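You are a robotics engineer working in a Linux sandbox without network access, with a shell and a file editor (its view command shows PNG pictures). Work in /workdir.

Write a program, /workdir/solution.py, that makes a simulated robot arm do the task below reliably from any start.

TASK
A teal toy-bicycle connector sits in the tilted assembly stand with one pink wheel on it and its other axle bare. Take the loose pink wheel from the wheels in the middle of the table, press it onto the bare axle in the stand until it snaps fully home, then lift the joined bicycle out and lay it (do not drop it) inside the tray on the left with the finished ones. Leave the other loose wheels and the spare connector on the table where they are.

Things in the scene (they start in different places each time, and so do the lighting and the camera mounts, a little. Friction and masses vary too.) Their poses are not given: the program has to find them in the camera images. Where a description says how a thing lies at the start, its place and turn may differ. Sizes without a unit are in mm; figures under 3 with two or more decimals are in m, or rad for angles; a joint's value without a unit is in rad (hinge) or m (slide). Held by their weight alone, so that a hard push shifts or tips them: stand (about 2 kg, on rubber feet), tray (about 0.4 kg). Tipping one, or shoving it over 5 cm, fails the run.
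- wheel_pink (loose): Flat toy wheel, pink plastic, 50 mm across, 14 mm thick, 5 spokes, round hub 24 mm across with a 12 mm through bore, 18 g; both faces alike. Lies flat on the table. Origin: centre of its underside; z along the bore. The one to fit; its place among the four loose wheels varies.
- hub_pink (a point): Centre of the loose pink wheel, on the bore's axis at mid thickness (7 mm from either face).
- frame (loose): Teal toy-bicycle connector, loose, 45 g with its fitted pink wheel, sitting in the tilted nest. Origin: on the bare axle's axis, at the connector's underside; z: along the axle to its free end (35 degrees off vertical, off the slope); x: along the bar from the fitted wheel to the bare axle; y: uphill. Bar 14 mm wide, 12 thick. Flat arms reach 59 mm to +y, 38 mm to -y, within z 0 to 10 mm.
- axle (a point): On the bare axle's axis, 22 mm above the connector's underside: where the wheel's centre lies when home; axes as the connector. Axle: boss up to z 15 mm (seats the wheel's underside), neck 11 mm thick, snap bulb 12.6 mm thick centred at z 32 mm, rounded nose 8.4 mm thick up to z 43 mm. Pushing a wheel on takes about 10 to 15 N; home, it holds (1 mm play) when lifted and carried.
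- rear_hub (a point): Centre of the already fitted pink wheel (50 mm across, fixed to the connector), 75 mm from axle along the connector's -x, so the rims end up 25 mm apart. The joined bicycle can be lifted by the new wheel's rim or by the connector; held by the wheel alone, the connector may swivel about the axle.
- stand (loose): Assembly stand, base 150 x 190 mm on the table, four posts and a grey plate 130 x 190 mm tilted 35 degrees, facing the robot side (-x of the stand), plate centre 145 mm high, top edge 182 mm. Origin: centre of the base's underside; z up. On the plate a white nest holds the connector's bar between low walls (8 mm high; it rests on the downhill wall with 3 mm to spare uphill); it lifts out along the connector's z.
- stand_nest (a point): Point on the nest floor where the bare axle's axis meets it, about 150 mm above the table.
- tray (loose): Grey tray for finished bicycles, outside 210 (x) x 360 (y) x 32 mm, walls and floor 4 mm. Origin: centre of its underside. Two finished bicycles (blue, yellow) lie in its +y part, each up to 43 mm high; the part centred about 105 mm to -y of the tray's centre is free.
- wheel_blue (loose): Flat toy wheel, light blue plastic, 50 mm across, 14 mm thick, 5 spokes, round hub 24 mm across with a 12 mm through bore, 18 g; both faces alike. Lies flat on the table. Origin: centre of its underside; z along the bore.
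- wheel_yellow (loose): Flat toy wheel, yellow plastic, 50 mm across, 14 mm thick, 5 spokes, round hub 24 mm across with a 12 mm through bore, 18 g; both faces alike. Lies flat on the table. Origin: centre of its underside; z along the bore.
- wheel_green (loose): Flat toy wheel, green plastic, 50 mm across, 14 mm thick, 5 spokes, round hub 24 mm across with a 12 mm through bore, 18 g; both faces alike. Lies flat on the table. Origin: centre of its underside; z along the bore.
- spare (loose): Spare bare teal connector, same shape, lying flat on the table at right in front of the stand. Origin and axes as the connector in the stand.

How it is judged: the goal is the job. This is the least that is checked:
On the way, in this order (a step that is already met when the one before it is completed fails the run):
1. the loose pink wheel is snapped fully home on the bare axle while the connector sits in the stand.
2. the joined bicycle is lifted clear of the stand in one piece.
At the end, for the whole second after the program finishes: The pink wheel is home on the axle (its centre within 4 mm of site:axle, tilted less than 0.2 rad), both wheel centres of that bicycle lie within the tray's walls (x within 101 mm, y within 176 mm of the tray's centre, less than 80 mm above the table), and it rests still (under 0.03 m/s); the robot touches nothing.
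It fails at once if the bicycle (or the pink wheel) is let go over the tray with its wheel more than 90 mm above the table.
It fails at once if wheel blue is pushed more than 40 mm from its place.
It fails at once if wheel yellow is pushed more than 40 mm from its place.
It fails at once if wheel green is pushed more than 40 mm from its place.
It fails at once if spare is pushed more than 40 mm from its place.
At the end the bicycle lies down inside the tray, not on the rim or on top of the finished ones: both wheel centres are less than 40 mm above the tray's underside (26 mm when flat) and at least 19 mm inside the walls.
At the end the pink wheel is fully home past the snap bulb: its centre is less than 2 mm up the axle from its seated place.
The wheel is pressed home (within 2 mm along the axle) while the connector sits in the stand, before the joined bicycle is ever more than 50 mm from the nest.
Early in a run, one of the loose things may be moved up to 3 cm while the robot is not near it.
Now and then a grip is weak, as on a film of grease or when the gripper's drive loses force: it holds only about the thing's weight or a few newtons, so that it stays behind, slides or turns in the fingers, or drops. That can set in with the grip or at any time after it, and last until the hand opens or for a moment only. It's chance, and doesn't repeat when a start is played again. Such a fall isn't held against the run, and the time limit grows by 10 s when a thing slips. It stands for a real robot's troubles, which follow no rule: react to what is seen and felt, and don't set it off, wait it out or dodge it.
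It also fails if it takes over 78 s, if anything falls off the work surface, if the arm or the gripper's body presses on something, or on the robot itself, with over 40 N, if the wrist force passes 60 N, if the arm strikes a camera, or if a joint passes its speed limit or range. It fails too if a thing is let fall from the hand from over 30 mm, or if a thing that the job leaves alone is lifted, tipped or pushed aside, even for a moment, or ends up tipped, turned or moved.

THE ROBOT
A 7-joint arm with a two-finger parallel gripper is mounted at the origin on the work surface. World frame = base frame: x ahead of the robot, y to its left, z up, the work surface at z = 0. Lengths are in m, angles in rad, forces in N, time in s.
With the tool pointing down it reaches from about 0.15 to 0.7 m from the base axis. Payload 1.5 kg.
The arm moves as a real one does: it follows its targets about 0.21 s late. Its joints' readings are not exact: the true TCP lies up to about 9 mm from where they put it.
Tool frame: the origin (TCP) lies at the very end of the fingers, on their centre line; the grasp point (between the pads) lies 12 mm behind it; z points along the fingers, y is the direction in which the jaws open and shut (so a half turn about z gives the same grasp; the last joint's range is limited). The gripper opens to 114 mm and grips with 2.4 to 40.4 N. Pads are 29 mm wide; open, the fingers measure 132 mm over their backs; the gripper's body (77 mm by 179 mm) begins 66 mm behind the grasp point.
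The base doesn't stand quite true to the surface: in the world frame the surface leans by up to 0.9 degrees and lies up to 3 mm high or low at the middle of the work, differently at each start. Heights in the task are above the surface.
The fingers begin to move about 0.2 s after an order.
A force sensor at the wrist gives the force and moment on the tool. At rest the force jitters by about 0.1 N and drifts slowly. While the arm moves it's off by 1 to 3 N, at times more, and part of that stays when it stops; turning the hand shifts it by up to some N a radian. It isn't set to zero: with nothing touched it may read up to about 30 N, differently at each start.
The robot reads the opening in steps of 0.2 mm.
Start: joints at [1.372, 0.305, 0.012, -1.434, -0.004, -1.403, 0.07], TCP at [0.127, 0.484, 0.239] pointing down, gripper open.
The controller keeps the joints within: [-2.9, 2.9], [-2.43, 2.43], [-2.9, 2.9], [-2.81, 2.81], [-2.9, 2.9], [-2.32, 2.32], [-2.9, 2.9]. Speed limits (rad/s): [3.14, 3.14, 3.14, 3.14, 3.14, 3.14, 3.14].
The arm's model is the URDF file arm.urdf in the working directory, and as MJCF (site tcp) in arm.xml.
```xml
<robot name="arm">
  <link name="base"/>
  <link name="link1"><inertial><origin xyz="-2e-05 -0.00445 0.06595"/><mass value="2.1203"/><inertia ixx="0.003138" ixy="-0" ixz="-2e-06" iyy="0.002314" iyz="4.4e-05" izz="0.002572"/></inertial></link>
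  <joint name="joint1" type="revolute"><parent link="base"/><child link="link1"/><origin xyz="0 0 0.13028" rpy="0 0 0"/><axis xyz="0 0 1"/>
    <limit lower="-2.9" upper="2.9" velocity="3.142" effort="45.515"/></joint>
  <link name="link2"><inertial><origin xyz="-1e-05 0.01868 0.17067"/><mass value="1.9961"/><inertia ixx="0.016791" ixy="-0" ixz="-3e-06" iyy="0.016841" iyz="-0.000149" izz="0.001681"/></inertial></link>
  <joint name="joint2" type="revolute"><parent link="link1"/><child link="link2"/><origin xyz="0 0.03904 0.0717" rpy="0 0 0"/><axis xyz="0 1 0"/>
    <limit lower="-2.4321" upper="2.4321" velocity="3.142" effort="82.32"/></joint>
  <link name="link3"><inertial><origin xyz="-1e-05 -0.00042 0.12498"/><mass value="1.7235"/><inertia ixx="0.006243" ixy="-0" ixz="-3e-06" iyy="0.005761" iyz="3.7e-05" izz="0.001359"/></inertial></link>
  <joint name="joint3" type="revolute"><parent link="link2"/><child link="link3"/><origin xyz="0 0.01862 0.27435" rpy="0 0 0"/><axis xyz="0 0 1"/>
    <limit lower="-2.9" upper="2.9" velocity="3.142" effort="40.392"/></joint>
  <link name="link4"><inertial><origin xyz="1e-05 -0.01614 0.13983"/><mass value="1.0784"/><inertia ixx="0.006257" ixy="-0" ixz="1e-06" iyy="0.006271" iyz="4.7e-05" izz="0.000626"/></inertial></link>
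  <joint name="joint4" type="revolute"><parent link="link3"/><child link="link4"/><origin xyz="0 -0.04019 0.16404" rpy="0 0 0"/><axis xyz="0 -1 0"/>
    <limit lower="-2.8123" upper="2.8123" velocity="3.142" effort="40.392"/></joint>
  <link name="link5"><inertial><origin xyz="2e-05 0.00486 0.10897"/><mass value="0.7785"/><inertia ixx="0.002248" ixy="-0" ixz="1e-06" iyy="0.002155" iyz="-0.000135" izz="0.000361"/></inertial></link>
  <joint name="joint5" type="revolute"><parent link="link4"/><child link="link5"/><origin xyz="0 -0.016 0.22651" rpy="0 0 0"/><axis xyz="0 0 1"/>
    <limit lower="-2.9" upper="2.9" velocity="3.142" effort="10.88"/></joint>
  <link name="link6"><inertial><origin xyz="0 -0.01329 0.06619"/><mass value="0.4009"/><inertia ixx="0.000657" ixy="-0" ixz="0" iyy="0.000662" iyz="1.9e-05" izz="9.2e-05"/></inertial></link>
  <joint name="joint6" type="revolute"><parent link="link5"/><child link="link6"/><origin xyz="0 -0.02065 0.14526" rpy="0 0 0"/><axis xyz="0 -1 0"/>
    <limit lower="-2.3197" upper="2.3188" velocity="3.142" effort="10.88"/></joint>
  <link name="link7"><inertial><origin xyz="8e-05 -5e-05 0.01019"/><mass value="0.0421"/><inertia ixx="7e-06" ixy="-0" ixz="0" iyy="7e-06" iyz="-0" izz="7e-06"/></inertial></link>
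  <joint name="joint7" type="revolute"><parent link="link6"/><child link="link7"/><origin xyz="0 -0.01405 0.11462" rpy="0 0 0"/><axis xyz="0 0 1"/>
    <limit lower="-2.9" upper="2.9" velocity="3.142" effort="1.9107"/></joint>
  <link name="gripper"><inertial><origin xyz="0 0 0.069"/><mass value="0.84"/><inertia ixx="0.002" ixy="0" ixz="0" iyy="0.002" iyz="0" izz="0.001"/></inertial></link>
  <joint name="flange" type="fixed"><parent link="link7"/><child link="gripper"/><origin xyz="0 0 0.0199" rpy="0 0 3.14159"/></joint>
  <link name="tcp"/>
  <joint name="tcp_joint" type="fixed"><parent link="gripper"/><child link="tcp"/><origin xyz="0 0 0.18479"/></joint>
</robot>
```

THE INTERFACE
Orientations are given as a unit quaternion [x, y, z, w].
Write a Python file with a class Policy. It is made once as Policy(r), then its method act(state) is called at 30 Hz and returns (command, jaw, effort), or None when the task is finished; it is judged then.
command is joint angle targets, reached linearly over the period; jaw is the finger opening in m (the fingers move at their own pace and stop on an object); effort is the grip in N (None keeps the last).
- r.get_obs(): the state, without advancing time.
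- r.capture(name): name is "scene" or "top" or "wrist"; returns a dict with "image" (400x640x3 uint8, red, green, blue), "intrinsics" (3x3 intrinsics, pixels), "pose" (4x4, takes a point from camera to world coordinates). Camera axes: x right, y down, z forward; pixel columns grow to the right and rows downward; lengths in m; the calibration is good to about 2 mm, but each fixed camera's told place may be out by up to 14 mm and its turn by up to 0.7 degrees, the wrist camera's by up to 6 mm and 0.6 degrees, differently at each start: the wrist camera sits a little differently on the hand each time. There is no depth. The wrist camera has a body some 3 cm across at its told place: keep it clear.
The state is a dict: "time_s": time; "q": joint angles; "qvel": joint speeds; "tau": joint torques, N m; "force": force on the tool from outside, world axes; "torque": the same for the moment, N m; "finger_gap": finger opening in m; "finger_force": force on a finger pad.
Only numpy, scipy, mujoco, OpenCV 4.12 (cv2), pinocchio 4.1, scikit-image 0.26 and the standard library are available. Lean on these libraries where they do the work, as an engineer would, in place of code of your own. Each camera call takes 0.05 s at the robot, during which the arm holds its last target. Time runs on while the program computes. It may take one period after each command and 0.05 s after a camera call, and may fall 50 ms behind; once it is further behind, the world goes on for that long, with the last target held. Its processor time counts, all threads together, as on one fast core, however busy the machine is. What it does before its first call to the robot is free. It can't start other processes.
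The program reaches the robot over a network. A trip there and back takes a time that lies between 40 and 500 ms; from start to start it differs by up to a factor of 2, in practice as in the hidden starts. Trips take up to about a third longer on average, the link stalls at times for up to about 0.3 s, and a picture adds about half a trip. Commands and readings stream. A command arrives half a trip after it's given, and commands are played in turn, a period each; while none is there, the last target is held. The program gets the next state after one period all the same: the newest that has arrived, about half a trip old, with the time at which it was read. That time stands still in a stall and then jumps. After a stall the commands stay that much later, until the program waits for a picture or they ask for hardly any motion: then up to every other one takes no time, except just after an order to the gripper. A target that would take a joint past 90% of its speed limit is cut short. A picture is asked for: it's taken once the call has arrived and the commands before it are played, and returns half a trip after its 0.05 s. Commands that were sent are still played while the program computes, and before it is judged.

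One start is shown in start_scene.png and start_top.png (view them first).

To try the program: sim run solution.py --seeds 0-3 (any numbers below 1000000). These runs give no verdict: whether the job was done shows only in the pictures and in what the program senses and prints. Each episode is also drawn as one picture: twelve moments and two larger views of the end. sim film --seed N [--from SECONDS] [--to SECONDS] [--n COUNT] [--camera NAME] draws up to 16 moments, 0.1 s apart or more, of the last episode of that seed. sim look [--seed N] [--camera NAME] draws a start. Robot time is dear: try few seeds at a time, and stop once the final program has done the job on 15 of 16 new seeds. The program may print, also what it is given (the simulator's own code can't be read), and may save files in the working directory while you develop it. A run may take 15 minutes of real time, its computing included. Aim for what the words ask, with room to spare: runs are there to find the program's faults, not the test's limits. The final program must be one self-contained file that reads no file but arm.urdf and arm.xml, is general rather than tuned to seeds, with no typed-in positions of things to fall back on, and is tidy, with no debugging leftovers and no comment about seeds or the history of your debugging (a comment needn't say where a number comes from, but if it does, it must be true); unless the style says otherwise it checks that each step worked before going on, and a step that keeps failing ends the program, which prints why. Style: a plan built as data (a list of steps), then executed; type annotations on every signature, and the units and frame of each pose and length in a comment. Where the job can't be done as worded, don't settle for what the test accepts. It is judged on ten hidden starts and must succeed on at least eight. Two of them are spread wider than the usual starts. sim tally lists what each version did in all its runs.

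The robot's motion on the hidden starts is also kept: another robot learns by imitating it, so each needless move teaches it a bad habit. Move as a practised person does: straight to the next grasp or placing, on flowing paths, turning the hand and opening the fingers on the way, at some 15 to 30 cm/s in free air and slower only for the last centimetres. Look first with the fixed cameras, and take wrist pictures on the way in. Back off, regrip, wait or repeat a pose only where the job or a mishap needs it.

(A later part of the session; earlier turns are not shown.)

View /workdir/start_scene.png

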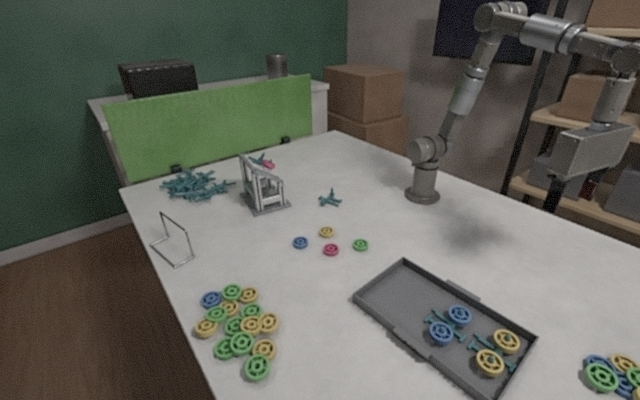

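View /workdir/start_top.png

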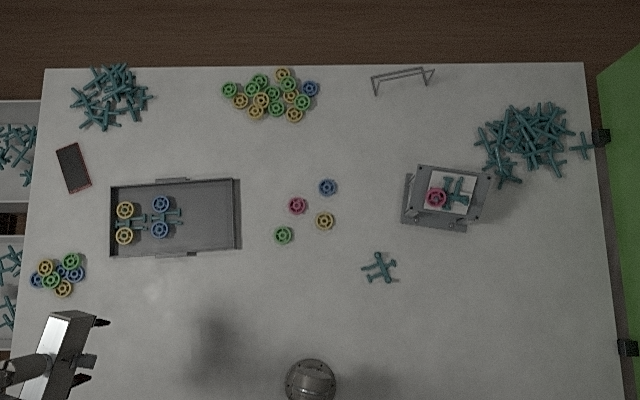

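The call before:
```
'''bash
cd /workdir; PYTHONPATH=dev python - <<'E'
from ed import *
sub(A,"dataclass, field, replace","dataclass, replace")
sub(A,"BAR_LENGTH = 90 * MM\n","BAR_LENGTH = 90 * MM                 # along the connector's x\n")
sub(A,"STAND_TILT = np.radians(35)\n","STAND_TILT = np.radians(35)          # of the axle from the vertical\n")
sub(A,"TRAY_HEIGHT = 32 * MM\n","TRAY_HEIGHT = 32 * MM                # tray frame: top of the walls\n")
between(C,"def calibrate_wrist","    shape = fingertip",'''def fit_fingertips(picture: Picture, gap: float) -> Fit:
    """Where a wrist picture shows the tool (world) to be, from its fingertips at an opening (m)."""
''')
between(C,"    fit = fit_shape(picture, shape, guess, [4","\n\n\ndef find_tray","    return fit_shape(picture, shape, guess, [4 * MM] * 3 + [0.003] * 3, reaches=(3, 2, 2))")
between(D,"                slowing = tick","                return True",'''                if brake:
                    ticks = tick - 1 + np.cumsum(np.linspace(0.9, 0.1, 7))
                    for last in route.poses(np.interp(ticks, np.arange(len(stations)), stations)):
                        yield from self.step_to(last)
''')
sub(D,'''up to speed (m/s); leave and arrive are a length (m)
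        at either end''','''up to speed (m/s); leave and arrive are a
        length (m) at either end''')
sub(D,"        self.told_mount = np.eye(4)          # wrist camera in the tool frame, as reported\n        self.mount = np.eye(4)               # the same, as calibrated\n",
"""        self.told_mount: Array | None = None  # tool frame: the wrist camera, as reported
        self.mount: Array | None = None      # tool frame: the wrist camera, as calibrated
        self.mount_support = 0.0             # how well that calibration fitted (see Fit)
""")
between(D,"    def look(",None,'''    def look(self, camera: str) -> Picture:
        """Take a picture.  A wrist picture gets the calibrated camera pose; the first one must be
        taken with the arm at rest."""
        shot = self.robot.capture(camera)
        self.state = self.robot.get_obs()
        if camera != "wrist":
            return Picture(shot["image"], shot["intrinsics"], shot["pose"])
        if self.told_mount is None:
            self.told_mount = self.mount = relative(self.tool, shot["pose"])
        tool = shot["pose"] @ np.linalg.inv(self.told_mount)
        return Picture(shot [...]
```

```text
solution.py: 421
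unused import annotations
unused __add__
unused __init__
unused __init__
unused __init__
unused act
1 [ 474.6 -410.9  150. ] -2 0.84 [array([427. ,  58.1,   7. ])] [526. 460.   0.] 4 0.29 0.15 88 200
2 [ 523.  -286.1  150. ] -32 0.76 [array([ 460.8, -103.1,    7. ])] [502. 370.   0.] -4 0.19 0.15 128 40
3 [ 574.7 -332.1  150. ] -10 0.76 [array([499.8,  -8.3,   7. ])] [418. 370.   0.] -4 0.18 0.15 80 21
4 [ 526.9 -271.2  150. ] -46 0.79 [array([640.7,  46. ,   7. ])] [448. 340.   0.] -4 0.32 0.14 44 35
5 [ 498.1 -261.6  150. ] -18 0.85 [array([526.9,  58.5,   7. ])] [424. 484.   0.] 0 0.26 0.16 72 48
6 [ 499.7 -365.8  150. ] -26 0.57 [array([529.3, -95. ,   7. ])] [550. 412.   0.] -8 0.3 0.16 64 85
0 [ 460.3 -407.7  150. ] -10 0.76 [array([484.5,  37. ,   7. ])] [460. 394.   0.] 0 0.25 0.17 80 155
"""Fit the loose pink wheel to the bicycle in the stand and lay the bicycle in the tray.

The job is the list PLAN at the end of this file; Policy executes it step by step.

Units are m, rad, N and s unless a comment says otherwise.  A pose is a 4x4 matrix that takes
points from a thing's own frame to the frame named beside it.  Frames:
  world      the robot's base, as the joint readings have it
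  tool       origin at the fingertips, z along the fingers, y along the jaws' travel
  wheel      origin at the wheel's centre, z along the bore, out of the upper face
  connector  origin on the underside below the bare axle, z along that axle, x along the bar
  tray       origin at the centre of the underside, y along the long side
"""
from __future__ import annotations

from collections import Counter
from dataclasses import dataclass, replace
from functools import cached_property
from itertools import product
from typing import Any, Callable, Generator, Iterable, Sequence

import cv2
import mujoco
import numpy as np
from scipy.interpolate import BSpline
from scipy.ndimage import gaussian_filter1d
from scipy.spatial.transform import Rotation

cv2.setNumThreads(1)

Array = np.ndarray
Motion = Generator[None, None, Any]  # yields once per control period

MM = 1e-3
PERIOD = 1 / 30                      # s

REACH = 0.8                          # m: nothing the job needs lies further from the base

# The things (m).
WHEEL_RADIUS = 25 * MM
WHEEL_HALF = 7 * MM                  # half the wheel's thickness
WHEELBASE = 75 * MM                  # along the connector's -x
BAR_LENGTH = 90 * MM                 # along the connector's x
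SEAT_Z = 22 * MM                     # connector frame: centre of a wheel that is home
NOSE_Z = 43 * MM                     # connector frame: end of the axle
NEST_HEIGHT = 150 * MM               # connector's origin above the table, when in the stand
STAND_TILT = np.radians(35)          # of the axle from the vertical
STAND_HALF = np.array([75, 95]) * MM     # half the size of the stand's base
STAND_MIDDLE = np.array([-37.5, 15, 0]) * MM         # connector frame: over the base's centre
STAND_TOP = 50 * MM                  # nothing on the stand is higher above the connector's origin
TRAY_HALF = np.array([105, 180]) * MM    # tray frame: half the outside size
TRAY_HEIGHT = 32 * MM                # tray frame: top of the walls
TRAY_WALL = 4 * MM                   # thickness of walls and floor
TRAY_FREE = np.array([0, -104, 0]) * MM  # tray frame: middle of the free floor
REAR_HUB = np.array([-WHEELBASE, 0, SEAT_Z])         # connector frame
BICYCLE_MIDDLE = np.array([-37.5, 10.5, 0]) * MM     # connector frame: middle of its footprint


# ---------------------------------------------------------------------------------- geometry

def pose_of(position: Sequence[float] = (0, 0, 0), rotation: Array | None = None) -> Array:
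    """Pose from a position (m) and a rotation matrix, both in the parent frame."""
    pose = np.eye(4)
    pose[:3, 3] = position
    if rotation is not None:
        pose[:3, :3] = rotation
    return pose


def shift(x: float = 0.0, y: float = 0.0, z: float = 0.0) -> Array:
    """Pure translation (m): on a pose's left in the parent frame, on its right in its own."""
    return pose_of((x, y, z))


def turn(axes: str, *angles: float) -> Array:
    """Pure rotation by Euler angles (rad), as a pose."""
    return pose_of(rotation=Rotation.from_euler(axes, np.squeeze(angles)).as_matrix())


def apply(pose: Array, points: Array) -> Array:
    """Points (m) taken from the pose's own frame to its parent frame."""
    return np.asarray(points) @ pose[:3, :3].T + pose[:3, 3]


def apply_each(poses: Array, points: Array) -> Array:
    """The same points (m) taken through each of a stack of poses."""
    return points @ poses[:, :3, :3].transpose(0, 2, 1) + poses[:, None, :3, 3]


def relative(frame: Array, pose: Array) -> Array:
    """A pose expressed in a frame; both are given in the same parent frame."""
    return np.linalg.inv(frame) @ pose


def spins(degrees: Array, axis: str = "Z") -> Array:
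    """A stack of pure rotations about an axis."""
    poses = np.tile(np.eye(4), (len(degrees), 1, 1))
    poses[:, :3, :3] = Rotation.from_euler(axis, np.reshape(degrees, (-1, 1)), degrees=True).as_matrix()
    return poses


def lean(pose: Array) -> float:
    """Angle (rad) between a pose's z axis and its parent frame's."""
    return float(np.arccos(np.clip(pose[2, 2], -1, 1)))


def heading(vector: Array) -> float:
    """Direction (rad) of a vector about its frame's z axis."""
    return float(np.arctan2(vector[1], vector[0]))


def distance(a: Array, b: Array) -> float:
    """Distance (m) between the origins of two poses in the same frame."""
    return float(np.linalg.norm(a[:3, 3] - b[:3, 3]))


FLIP = turn("X", np.pi)              # between a z that points up and the tool's, which points down


def hand_down(position: Sequence[float], yaw: float) -> Array:
    """Tool pose (world) at a position (m), pointing down, its x axis heading along yaw (rad)."""
    return pose_of(position) @ turn("Z", yaw) @ FLIP


NESTED = turn("ZX", -np.pi / 2, STAND_TILT)  # connector in the world, for a stand facing -x


# ------------------------------------------------------------------------------------ shapes

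@dataclass(frozen=True)
class Shape:
    """What a camera sees of a thing, in the thing's own frame (m)."""
    solids: list[tuple[str, Array]]          # convex parts: colour, vertices
    marks: Array                             # sharp edges: point, direction, way to the darker side
    probes: list[tuple[str, Array, bool]]    # colour, points, whether they show that colour

    def __add__(self, other: Shape) -> Shape:
        return Shape(self.solids + other.solids, np.vstack([self.marks, other.marks]),
                     self.probes + other.probes)


def circle(count: int) -> Array:
    """Unit vectors evenly spread round the z axis."""
    angles = np.arange(count) * 2 * np.pi / count
    return np.c_[np.cos(angles), np.sin(angles), np.zeros(count)]


def block(x: Sequence[float], y: Sequence[float], z: Sequence[float]) -> Array:
    """Corners (m) of a box from its ranges (mm)."""
    return np.array(list(product(x, y, z)), float) * MM


def disc(x: float, radius: float, z: Sequence[float]) -> Array:
    """Vertices (m) of an upright cylinder on the x axis, from its sizes (mm)."""
    return np.vstack([radius * circle(40) + (x, 0, level) for level in z]) * MM


def rounded(core: Array, radius: float) -> Array:
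    """Vertices (m) of a core (m) grown all round by a radius (mm)."""
    ball = np.vstack([np.cos(up) * circle(12) + (0, 0, np.sin(up))
                      for up in np.radians([-75, -45, -20, 0, 20, 45, 75])])
    return (np.unique(core, axis=0)[:, None] + radius * MM * ball).reshape(-1, 3)


def wheel_shape(x: float = 0.0, z: float = 0.0) -> Shape:
    """A pink wheel centred at (x, 0, z) (mm): its visible outline and the rings on its upper face."""
    rings = [(19.75, -1, 60), (11.6, 1, 36)]  # radius (mm), darker side, number of points
    marks = [[(radius * out + (x, 0, z + 7)) * MM, np.cross((0, 0, 1), out), side * out]
             for radius, side, count in rings for out in circle(count)]
    rim = (22.3 * circle(16) + (x, 0, z + 7)) * MM
    beside = (32 * circle(16) + (x, 0, z)) * MM
    return Shape([("pink", disc(x, 24.6, (z - 7, z + 7)))], np.array(marks),
                 [("pink", rim, True), ("pink", beside, False)])


def connector_shape() -> Shape:
    """The bare connector; the arms' sizes (mm) are as measured in wrist pictures."""
    parts = [block((-82, 7), (-6.5, 6.5), (0, 12)),
             block((-28.1, -19.9), (0, 45.8), (4, 10)),
             block((-56, -47.8), (0, 48), (4, 10)),
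             block((-41.6, -33.4), (-34, 0), (4, 10)),
             rounded(block([-20], (47, 55.1), (4.7, 7)), 3.7),
             rounded(block((-60.8, -42.9), [48.2], (4.7, 7)), 3.6),
             rounded(block((-45.5, -29.5), [-33.8], (4.7, 7)), 3.5)]
    for x in (0, -75):
        parts += [disc(x, 10, (13, 15)), disc(x, 5.5, (15, 32)),
                  rounded(block([x], [0], [32]), 6.3), rounded(block([x], [0], (32, 38.8)), 4.2)]
    arms = [(-24, 12), (-24, 20), (-24, 28), (-24, 36), (-24, 43), (-20, 50), (-20, 55), (-52, 24),
            (-52, 32), (-52, 40), (-59, 48), (-52, 48), (-45, 48), (-37.5, -12), (-37.5, -19),
            (-37.5, -26), (-44, -34), (-37.5, -34), (-31, -34), (-44, 0), (-37.5, 0), (-31, 0)]
    gaps = [(-38, 18), (-38, 30), (-10, 32), (-8, 45), (-66, 36), (-24, -22), (-51, -22),
            (-37.5, -46), (-45, 60)]
    probes = [("teal", np.c_[points, np.full(len(points), 8)] * MM, shown)
              for points, shown in ((arms, True), (gaps, False))]
    return Shape([("teal", part) for part in parts], np.zeros((0, 3, 3)), probes)


def fingertip_shape(gap: float) -> Shape:
    """The outline of the dark fingertips (tool frame) at an opening (m)."""
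    edges = [((-10, 0, 0), (10, 0, 0), (0, 1, 0)),            # from, to (mm), way into the finger
             ((14.5, 3.8, 0), (14.5, 7.2, 0), (-1, 0, 0)),
             ((14.5, 8.2, -3), (14.5, 8.2, -18), (-1, -1, 0)),
             ((-13.2, 0, -3), (-13.2, 0, -18), (1, 1, 0))]
    marks = np.array([[point * MM + (0, gap / 2, 0), np.subtract(end, start), inward]
                      for start, end, inward in edges for point in np.linspace(start, end, 10)])
    return Shape([], np.vstack([marks, marks * (1, -1, 1)]), [])


def finger_blocks(gap: float) -> list[Array]:
    """Corners (tool frame, m) of boxes round the two fingers at an opening (m)."""
    half = gap / 2 / MM
    finger = block((-16, 16), (half - 1, half + 10), (-70, 1))
    return [finger, finger * (1, -1, 1)]


WHEEL = wheel_shape()
HALF_BICYCLE = connector_shape() + wheel_shape(-75, 22)
BICYCLE = replace(HALF_BICYCLE + wheel_shape(0, 22), marks=np.zeros((0, 3, 3)))  # either way up

# Tray frame (m): points along the outer top edges, each with the edge's outward direction.
TRAY_RIM = np.array([[(*np.where(outward[:2], outward[:2], along) * TRAY_HALF, TRAY_HEIGHT), outward]
                     for outward in circle(4).round() for along in np.linspace(-0.97, 0.97, 30)])

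# Tool frame (m): points over the hand's body and the wrist camera, and over the fingers.
HAND_BODY = np.vstack([block((-39, 0, 39), np.linspace(-90, 90, 7), (-78, -130, -185)),
                       block((60, 98), (-10, 30), (-145, -185))])
HAND = np.vstack([HAND_BODY, block((-25, 25), (-42, 0, 42), (3, -40))])


# ------------------------------------------------------------------------------------ vision

@dataclass(frozen=True)
class Picture:
    image: Array                     # RGB
    intrinsics: Array                # pixels
    pose: Array                      # camera in the world
    tool: Array | None = None        # tool in the world, for a wrist picture

    @cached_property
    def maps(self) -> dict[str, Array]:
        """Per-pixel strength of each colour, and of darkness, in grey levels."""
        rgb = self.image.astype(np.float32)
        pink = rgb[..., 0] - rgb[..., 1]
        return {"pink": pink, "teal": -pink, "dark": -cv2.cvtColor(rgb, cv2.COLOR_RGB2GRAY)}

    @cached_property
    def hsv(self) -> Array:
        return cv2.cvtColor(cv2.GaussianBlur(self.image, (0, 0), 1.0), cv2.COLOR_RGB2HSV)

    def project(self, points: Array) -> Array:
        """Pixels of world points (m)."""
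        seen = (points - self.pose[:3, 3]) @ self.pose[:3, :3]
        return seen[..., :2] / seen[..., 2:] * self.intrinsics[0, 0] + self.intrinsics[:2, 2]

    def on_plane(self, pixels: Array, plane: Array) -> Array:
        """World points (m) seen at pixels, given that they lie in the xy plane of a pose (world)."""
        flat = (np.asarray(pixels) - self.intrinsics[:2, 2]) / self.intrinsics[0, 0]
        rays = flat @ self.pose[:3, :2].T + self.pose[:3, 2]
        reach = (plane[:3, 3] - self.pose[:3, 3]) @ plane[:3, 2] / (rays @ plane[:3, 2])
        return self.pose[:3, 3] + rays * reach[..., None]

    def sample(self, name: str, pixels: Array) -> Array:
        """Values of a map at an (n, m, 2) array of pixels."""
        return cv2.remap(self.maps[name], pixels.astype(np.float32), None, cv2.INTER_LINEAR,
                         borderMode=cv2.BORDER_REPLICATE)

    def cover(self, bodies: Iterable[Array]) -> Array:
        """Mask of the pixels covered by convex bodies, given by their vertices (world, m)."""
        mask = np.zeros(self.image.shape[:2], np.uint8)
        for body in bodies:
            hull = cv2.convexHull(np.round(8 * self.project(body)).astype(np.int32))
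            cv2.fillConvexPoly(mask, hull, 1, shift=3)
        return mask


@dataclass(frozen=True)
class Fit:
    pose: Array                      # world
    support: float                   # share of the expected edges that were found in place


HUES = {"pink": (157, 175), "not pink": (12, 125)}  # OpenCV's 0 to 180


def colour_mask(picture: Picture, colour: str, hidden: Array | None) -> Array:
    """Mask of the pixels that have a colour in HUES and are not hidden."""
    low, high = HUES[colour]
    mask = cv2.inRange(picture.hsv, (low, 65, 35), (high, 255, 255))
    return mask if hidden is None else mask * (hidden == 0)


def find_wheels(picture: Picture, plane: Array, hidden: Array | None = None) -> list[Array]:
    """Centres (world, m) of the pink patches that could be one or two wheels lying in the xy
    plane of a pose (world), the fullest first."""
    mask = colour_mask(picture, "pink", hidden)
    mask = cv2.morphologyEx(mask, cv2.MORPH_CLOSE, np.ones((3, 3), np.uint8))
    found = []
    for contour in cv2.findContours(mask, cv2.RETR_EXTERNAL, cv2.CHAIN_APPROX_SIMPLE)[0]:
        pixel, radius = cv2.minEnclosingCircle(contour)
        centre = picture.on_plane(pixel, plane)
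        depth = (centre - picture.pose[:3, 3]) @ picture.pose[:3, 2]
        size = radius * depth / picture.intrinsics[0, 0] / WHEEL_RADIUS
        filled = cv2.contourArea(contour) / (np.pi * radius ** 2 + 1)
        if 0.6 < size < 3.0 and filled > 0.15:
            found.append((filled, centre))
    return [centre for _, centre in sorted(found, key=lambda patch: -patch[0])]


def find_clutter(picture: Picture, wheel: Array, hidden: Array | None = None) -> Array:
    """Points (world, m) of other coloured things close round a wheel's pose (world)."""
    pixels = np.argwhere(colour_mask(picture, "not pink", hidden))[:, ::-1]
    points = picture.on_plane(pixels, wheel)
    apart = np.linalg.norm(points - wheel[:3, 3], axis=1)
    points = points[(apart > WHEEL_RADIUS) & (apart < 0.07)]
    return points[::len(points) // 600 + 1]


def is_clear(mask: Array, pixels: Array) -> Array:
    """Which pixels lie inside the picture and outside the mask."""
    index = np.round(pixels).astype(int)
    inner = np.clip(index, 2, np.array(mask.shape[::-1]) - 3)
    return (index == inner).all(axis=-1) & (mask[inner[..., 1], inner[..., 0]] == 0)


def colour_edge(picture: Picture, colour: str, pixels: Array, normals: Array, reach: float) -> Array:
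    """How far (pixels) along each normal the colour ends; NaN where it does not."""
    steps = np.arange(-reach - 2, reach + 2.1, 0.5)
    profile = picture.sample(colour, pixels[:, None] + steps[:, None] * normals[:, None])
    inside, middle, outside = profile[:, :-8], profile[:, 4:-4], profile[:, 8:]
    bend = middle - (inside + outside) / 2
    ends = (bend[:, :-1] > 0) & (bend[:, 1:] <= 0) & (outside < 0.45 * inside)[:, :-1]
    strength = np.where(ends, (inside - outside)[:, :-1], 0)
    rows, best = np.arange(len(pixels)), strength.argmax(axis=1)
    before, after = bend[rows, best], bend[rows, best + 1]
    offsets = steps[4 + best] + 0.5 * before / np.maximum(before - after, 1e-6)
    return np.where(strength[rows, best] > 8, offsets, np.nan)


def shade_edge(picture: Picture, pixels: Array, normals: Array, reach: float) -> Array:
    """How far (pixels) along each normal the picture darkens most; NaN where it does not."""
    steps = np.arange(-reach - 1.5, reach + 1.6, 0.5)
    profile = picture.sample("dark", pixels[:, None] + steps[:, None] * normals[:, None])
    rise = profile[:, 4:] - profile[:, :-4]
    rows, best = np.arange(len(pixels)), rise[:, 1:-1].argmax(axis=1) + 1
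    left, peak, right = (rise[rows, best + k] for k in (-1, 0, 1))
    offsets = steps[2 + best] + 0.25 * (right - left) / np.maximum(2 * peak - left - right, 1e-6)
    # The camera's sharpening puts a false edge beside every strong edge of the other sign.
    real = (peak > 7) & (peak >= np.maximum(left, right)) & (peak > -1.2 * rise.min(axis=1))
    return np.where(real, offsets, np.nan)


def match_edges(picture: Picture, shape: Shape, pose: Array, reach: float,
                hidden: Array, sharp: bool) -> tuple[Array, Array, Array, Array]:
    """Points (own frame, m) on the edges of a shape at a pose (world), their normals in the
    picture, the offsets (pixels) to the edges found there, and each offset's noise (pixels)."""
    found = [(np.zeros((0, 3)), np.zeros((0, 2)), np.zeros(0), np.zeros(0))]
    covered = picture.cover(apply(pose, vertices) for _, vertices in shape.solids) | hidden
    for colour, vertices in shape.solids:
        pixels = picture.project(apply(pose, vertices))
        hull = cv2.convexHull(pixels.astype(np.float32), returnPoints=False)[:, 0]
        hull = np.r_[hull, hull[0]]
        sides = np.diff(pixels[hull], axis=0)
        lengths = np.linalg.norm(sides, axis=1)
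        along = np.r_[0, np.cumsum(lengths)]
        stations = np.arange(0.5, along[-1], 3.0)
        side = np.searchsorted(along, stations) - 1
        points = np.column_stack([np.interp(stations, along, axis) for axis in vertices[hull].T])
        normals = sides[side, ::-1] * (1, -1) / lengths[side, None]
        at = picture.project(apply(pose, points))
        free = is_clear(covered, at + 2 * normals) & is_clear(covered, at + 4 * normals) \
            & is_clear(hidden, at - 2 * normals)
        if free.any():
            offsets = colour_edge(picture, colour, at[free], normals[free], reach)
            found.append((points[free], normals[free], offsets, np.full(len(offsets), 1.5)))
    if sharp and len(shape.marks):
        points, directions, darker = shape.marks.transpose(1, 0, 2)
        at = picture.project(apply(pose, points))
        tangents = picture.project(apply(pose, points + 1e-5 * directions)) - at
        across = picture.project(apply(pose, points + 1e-5 * darker)) - at
        normals = tangents[:, ::-1] * (1, -1) / np.linalg.norm(tangents, axis=1, keepdims=True)
        normals *= np.sign((normals * across).sum(axis=1, keepdims=True))
        free = is_clear(hidden, at)
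        if free.any():
            offsets = shade_edge(picture, at[free], normals[free], reach)
            found.append((points[free], normals[free], offsets, np.full(len(offsets), 0.7)))
    return tuple(np.concatenate(column) for column in zip(*found))


def fit_shape(picture: Picture, shape: Shape, guess: Array, spread: Sequence[float],
              reaches: Sequence[float] = (8, 5, 3, 2, 2), hidden: Array | None = None) -> Fit:
    """Move a shape from a guessed pose (world) until its edges meet those in the picture.

    spread is the guess's uncertainty along (m) and about (rad) the shape's own axes, reaches are
    the search distances (pixels) of successive rounds, hidden masks what is in front of it.
    """
    if hidden is None:
        hidden = picture.cover([])
    stiffness = np.diag(1 / np.square(spread))
    pose, moved, support = guess, np.zeros(6), 0.0
    for reach in reaches:
        points, normals, offsets, noise = match_edges(picture, shape, pose, reach, hidden,
                                                      sharp=reach <= 3 or not shape.solids)
        good = np.isfinite(offsets)
        counted = noise == noise.max(initial=0)  # the outline if there is one, else the marks
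        if good.sum() < 12:
            return Fit(pose, 0.0)
        points, normals, offsets, noise = points[good], normals[good], offsets[good], noise[good]
        at = picture.project(apply(pose, points))
        nudges = [np.broadcast_to(axis, points.shape) for axis in np.eye(3)] \
            + [np.cross(axis, points) for axis in np.eye(3)]
        jacobian = np.column_stack([
            ((picture.project(apply(pose, points + 1e-6 * nudge)) - at) * normals).sum(axis=1) / 1e-6
            for nudge in nudges])
        step = np.zeros(6)
        for scale in (reach, reach / 2, reach / 4, reach / 5):
            weights = 1 / (1 + ((offsets - jacobian @ step) / scale) ** 2) / noise ** 2
            weighted = jacobian.T * weights
            step = np.linalg.solve(weighted @ jacobian + stiffness,
                                   weighted @ offsets - stiffness @ moved)
        pose = pose @ pose_of(step[:3], Rotation.from_rotvec(step[3:]).as_matrix())
        moved += step
        support = float((np.abs(offsets - jacobian @ step)[counted[good]] < 1.2).sum() / max(counted.sum(), 30))
    return Fit(pose, support)


def best_match(picture: Picture, shape: Shape, poses: Array, hidden: Array | None = None) -> Fit:
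    """Of candidate poses (world), the one at which most of a shape's probes see the right colour."""
    if hidden is None:
        hidden = picture.cover([])
    score = np.zeros(len(poses))
    for colour, points, shown in shape.probes:
        pixels = picture.project(apply_each(poses, points))
        votes = np.tanh((picture.sample(colour, pixels) - 8) / 6) * is_clear(hidden, pixels)
        score += votes.sum(axis=1) if shown else -votes.clip(0).sum(axis=1)
    count = sum(len(points) for _, points, shown in shape.probes if shown)
    return Fit(poses[score.argmax()], float(score.max() / count))


def find_connector(picture: Picture, hidden: Array | None = None) -> Array | None:
    """Rough pose (world) of the connector in the stand, found from its fitted wheel."""
    turned = spins(np.arange(-90, 60, 2)) @ NESTED @ pose_of(-REAR_HUB)
    level = shift(z=NEST_HEIGHT + SEAT_Z * np.cos(STAND_TILT))
    matches = [best_match(picture, HALF_BICYCLE, pose_of(centre) @ turned, hidden)
               for centre in find_wheels(picture, level, hidden)]
    best = max(matches, key=lambda match: match.support, default=None)
    return best.pose if best is not None and best.support > 0.3 else None


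def fit_fingertips(picture: Picture, gap: float) -> Fit:
    """Where a wrist picture shows the tool (world) to be, from its fingertips at an opening (m)."""
    shape = fingertip_shape(gap)
    points, inward = shape.marks[:, 0], shape.marks[:, 2]
    offsets = np.array(list(product(np.arange(-8, 8.1), repeat=3)))[:, None] * MM

    def darkness(side: float) -> Array:
        probes = apply(picture.tool, points + side * MM * inward + offsets)
        return picture.sample("dark", picture.project(probes))

    contrast = (darkness(0.9) - darkness(-0.9)).clip(-25, 25).mean(axis=1)
    guess = picture.tool @ pose_of(offsets[contrast.argmax(), 0])
    return fit_shape(picture, shape, guess, [4 * MM] * 3 + [0.003] * 3, reaches=(3, 2, 2))


def find_tray(picture: Picture, around: Array, span: float, degrees: Array, cell: float,
              hidden: Array | None = None) -> tuple[Array, float]:
    """Pose (world) of the dark tray's outline within span (m) of a pose (world), trying turns
    (degrees) from that pose on a grid of cells (m); also the outline's contrast (log brightness)."""
    reach = int(np.ceil((TRAY_HALF.max() + 0.02) / cell))
    free = int(span / cell)
    axis = np.arange(-reach - free, reach + free + 1) * cell
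    grid = np.stack([*np.meshgrid(axis, axis, indexing="ij"), np.full((len(axis),) * 2, TRAY_HEIGHT)], -1)
    pixels = picture.project(apply(around, grid))
    light = np.log(5 - picture.sample("dark", pixels))
    seen = is_clear(picture.cover([]) if hidden is None else hidden, pixels)
    seen = cv2.erode(seen.astype(np.uint8), np.ones((3, 3), np.uint8))
    slopes = [(cv2.Sobel(light, cv2.CV_32F, *order) / 4).clip(-0.35, 0.35) * seen
              for order in ((0, 1), (1, 0))]
    best, best_score = around, -np.inf
    for turned in spins(degrees):
        points, outward = (TRAY_RIM @ turned[:2, :3].T).transpose(1, 0, 2)
        cells = np.round(points / cell).astype(int).clip(-reach, reach) + reach
        score = np.zeros((2 * free + 1,) * 2, np.float32)
        for (i, j), (nx, ny) in zip(cells, outward):
            window = np.s_[i:i + 2 * free + 1, j:j + 2 * free + 1]
            score += nx * slopes[0][window] + ny * slopes[1][window]
        if score.max() > best_score:
            x, y = (np.array(np.unravel_index(score.argmax(), score.shape)) - free) * cell
            best, best_score = around @ shift(x, y) @ turned, score.max()
    return best, float(best_score / len(TRAY_RIM))


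def refine_tray(picture: Picture, tray: Array, hidden: Array) -> Array:
    """Tray pose (world) set true to the rim of its free end.  The rim shows as two sharp lines,
    which tells it from the soft edge of the shadow that can mislead find_tray."""
    step = 0.5 * MM
    across = np.arange(-30 * MM, 45 * MM, step)
    grid = np.stack([*np.meshgrid(np.linspace(-0.085, 0.085, 60), across),
                     np.full((len(across), 60), TRAY_HEIGHT)], -1)
    best, best_score = tray, 0.0
    for end in tray @ shift(y=-TRAY_HALF[1]) @ spins(np.arange(-4, 4.1, 0.4)):
        pixels = picture.project(apply(end, grid))
        seen = is_clear(hidden, pixels)
        rises = np.diff(np.log(5 - picture.sample("dark", pixels)), axis=0) * (seen[1:] & seen[:-1])
        rise = rises.mean(axis=1)
        sharp = gaussian_filter1d(np.abs(rise - gaussian_filter1d(rise, 3)), 1)
        wall = round(TRAY_WALL / step) - 1
        score = sharp[:-wall] * sharp[wall:]
        if score.max() > best_score:
            best, best_score = end @ shift(y=across[score.argmax()] + TRAY_HALF[1]), score.max()
    return best


# ------------------------------------------------------------------------------------ motion
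```

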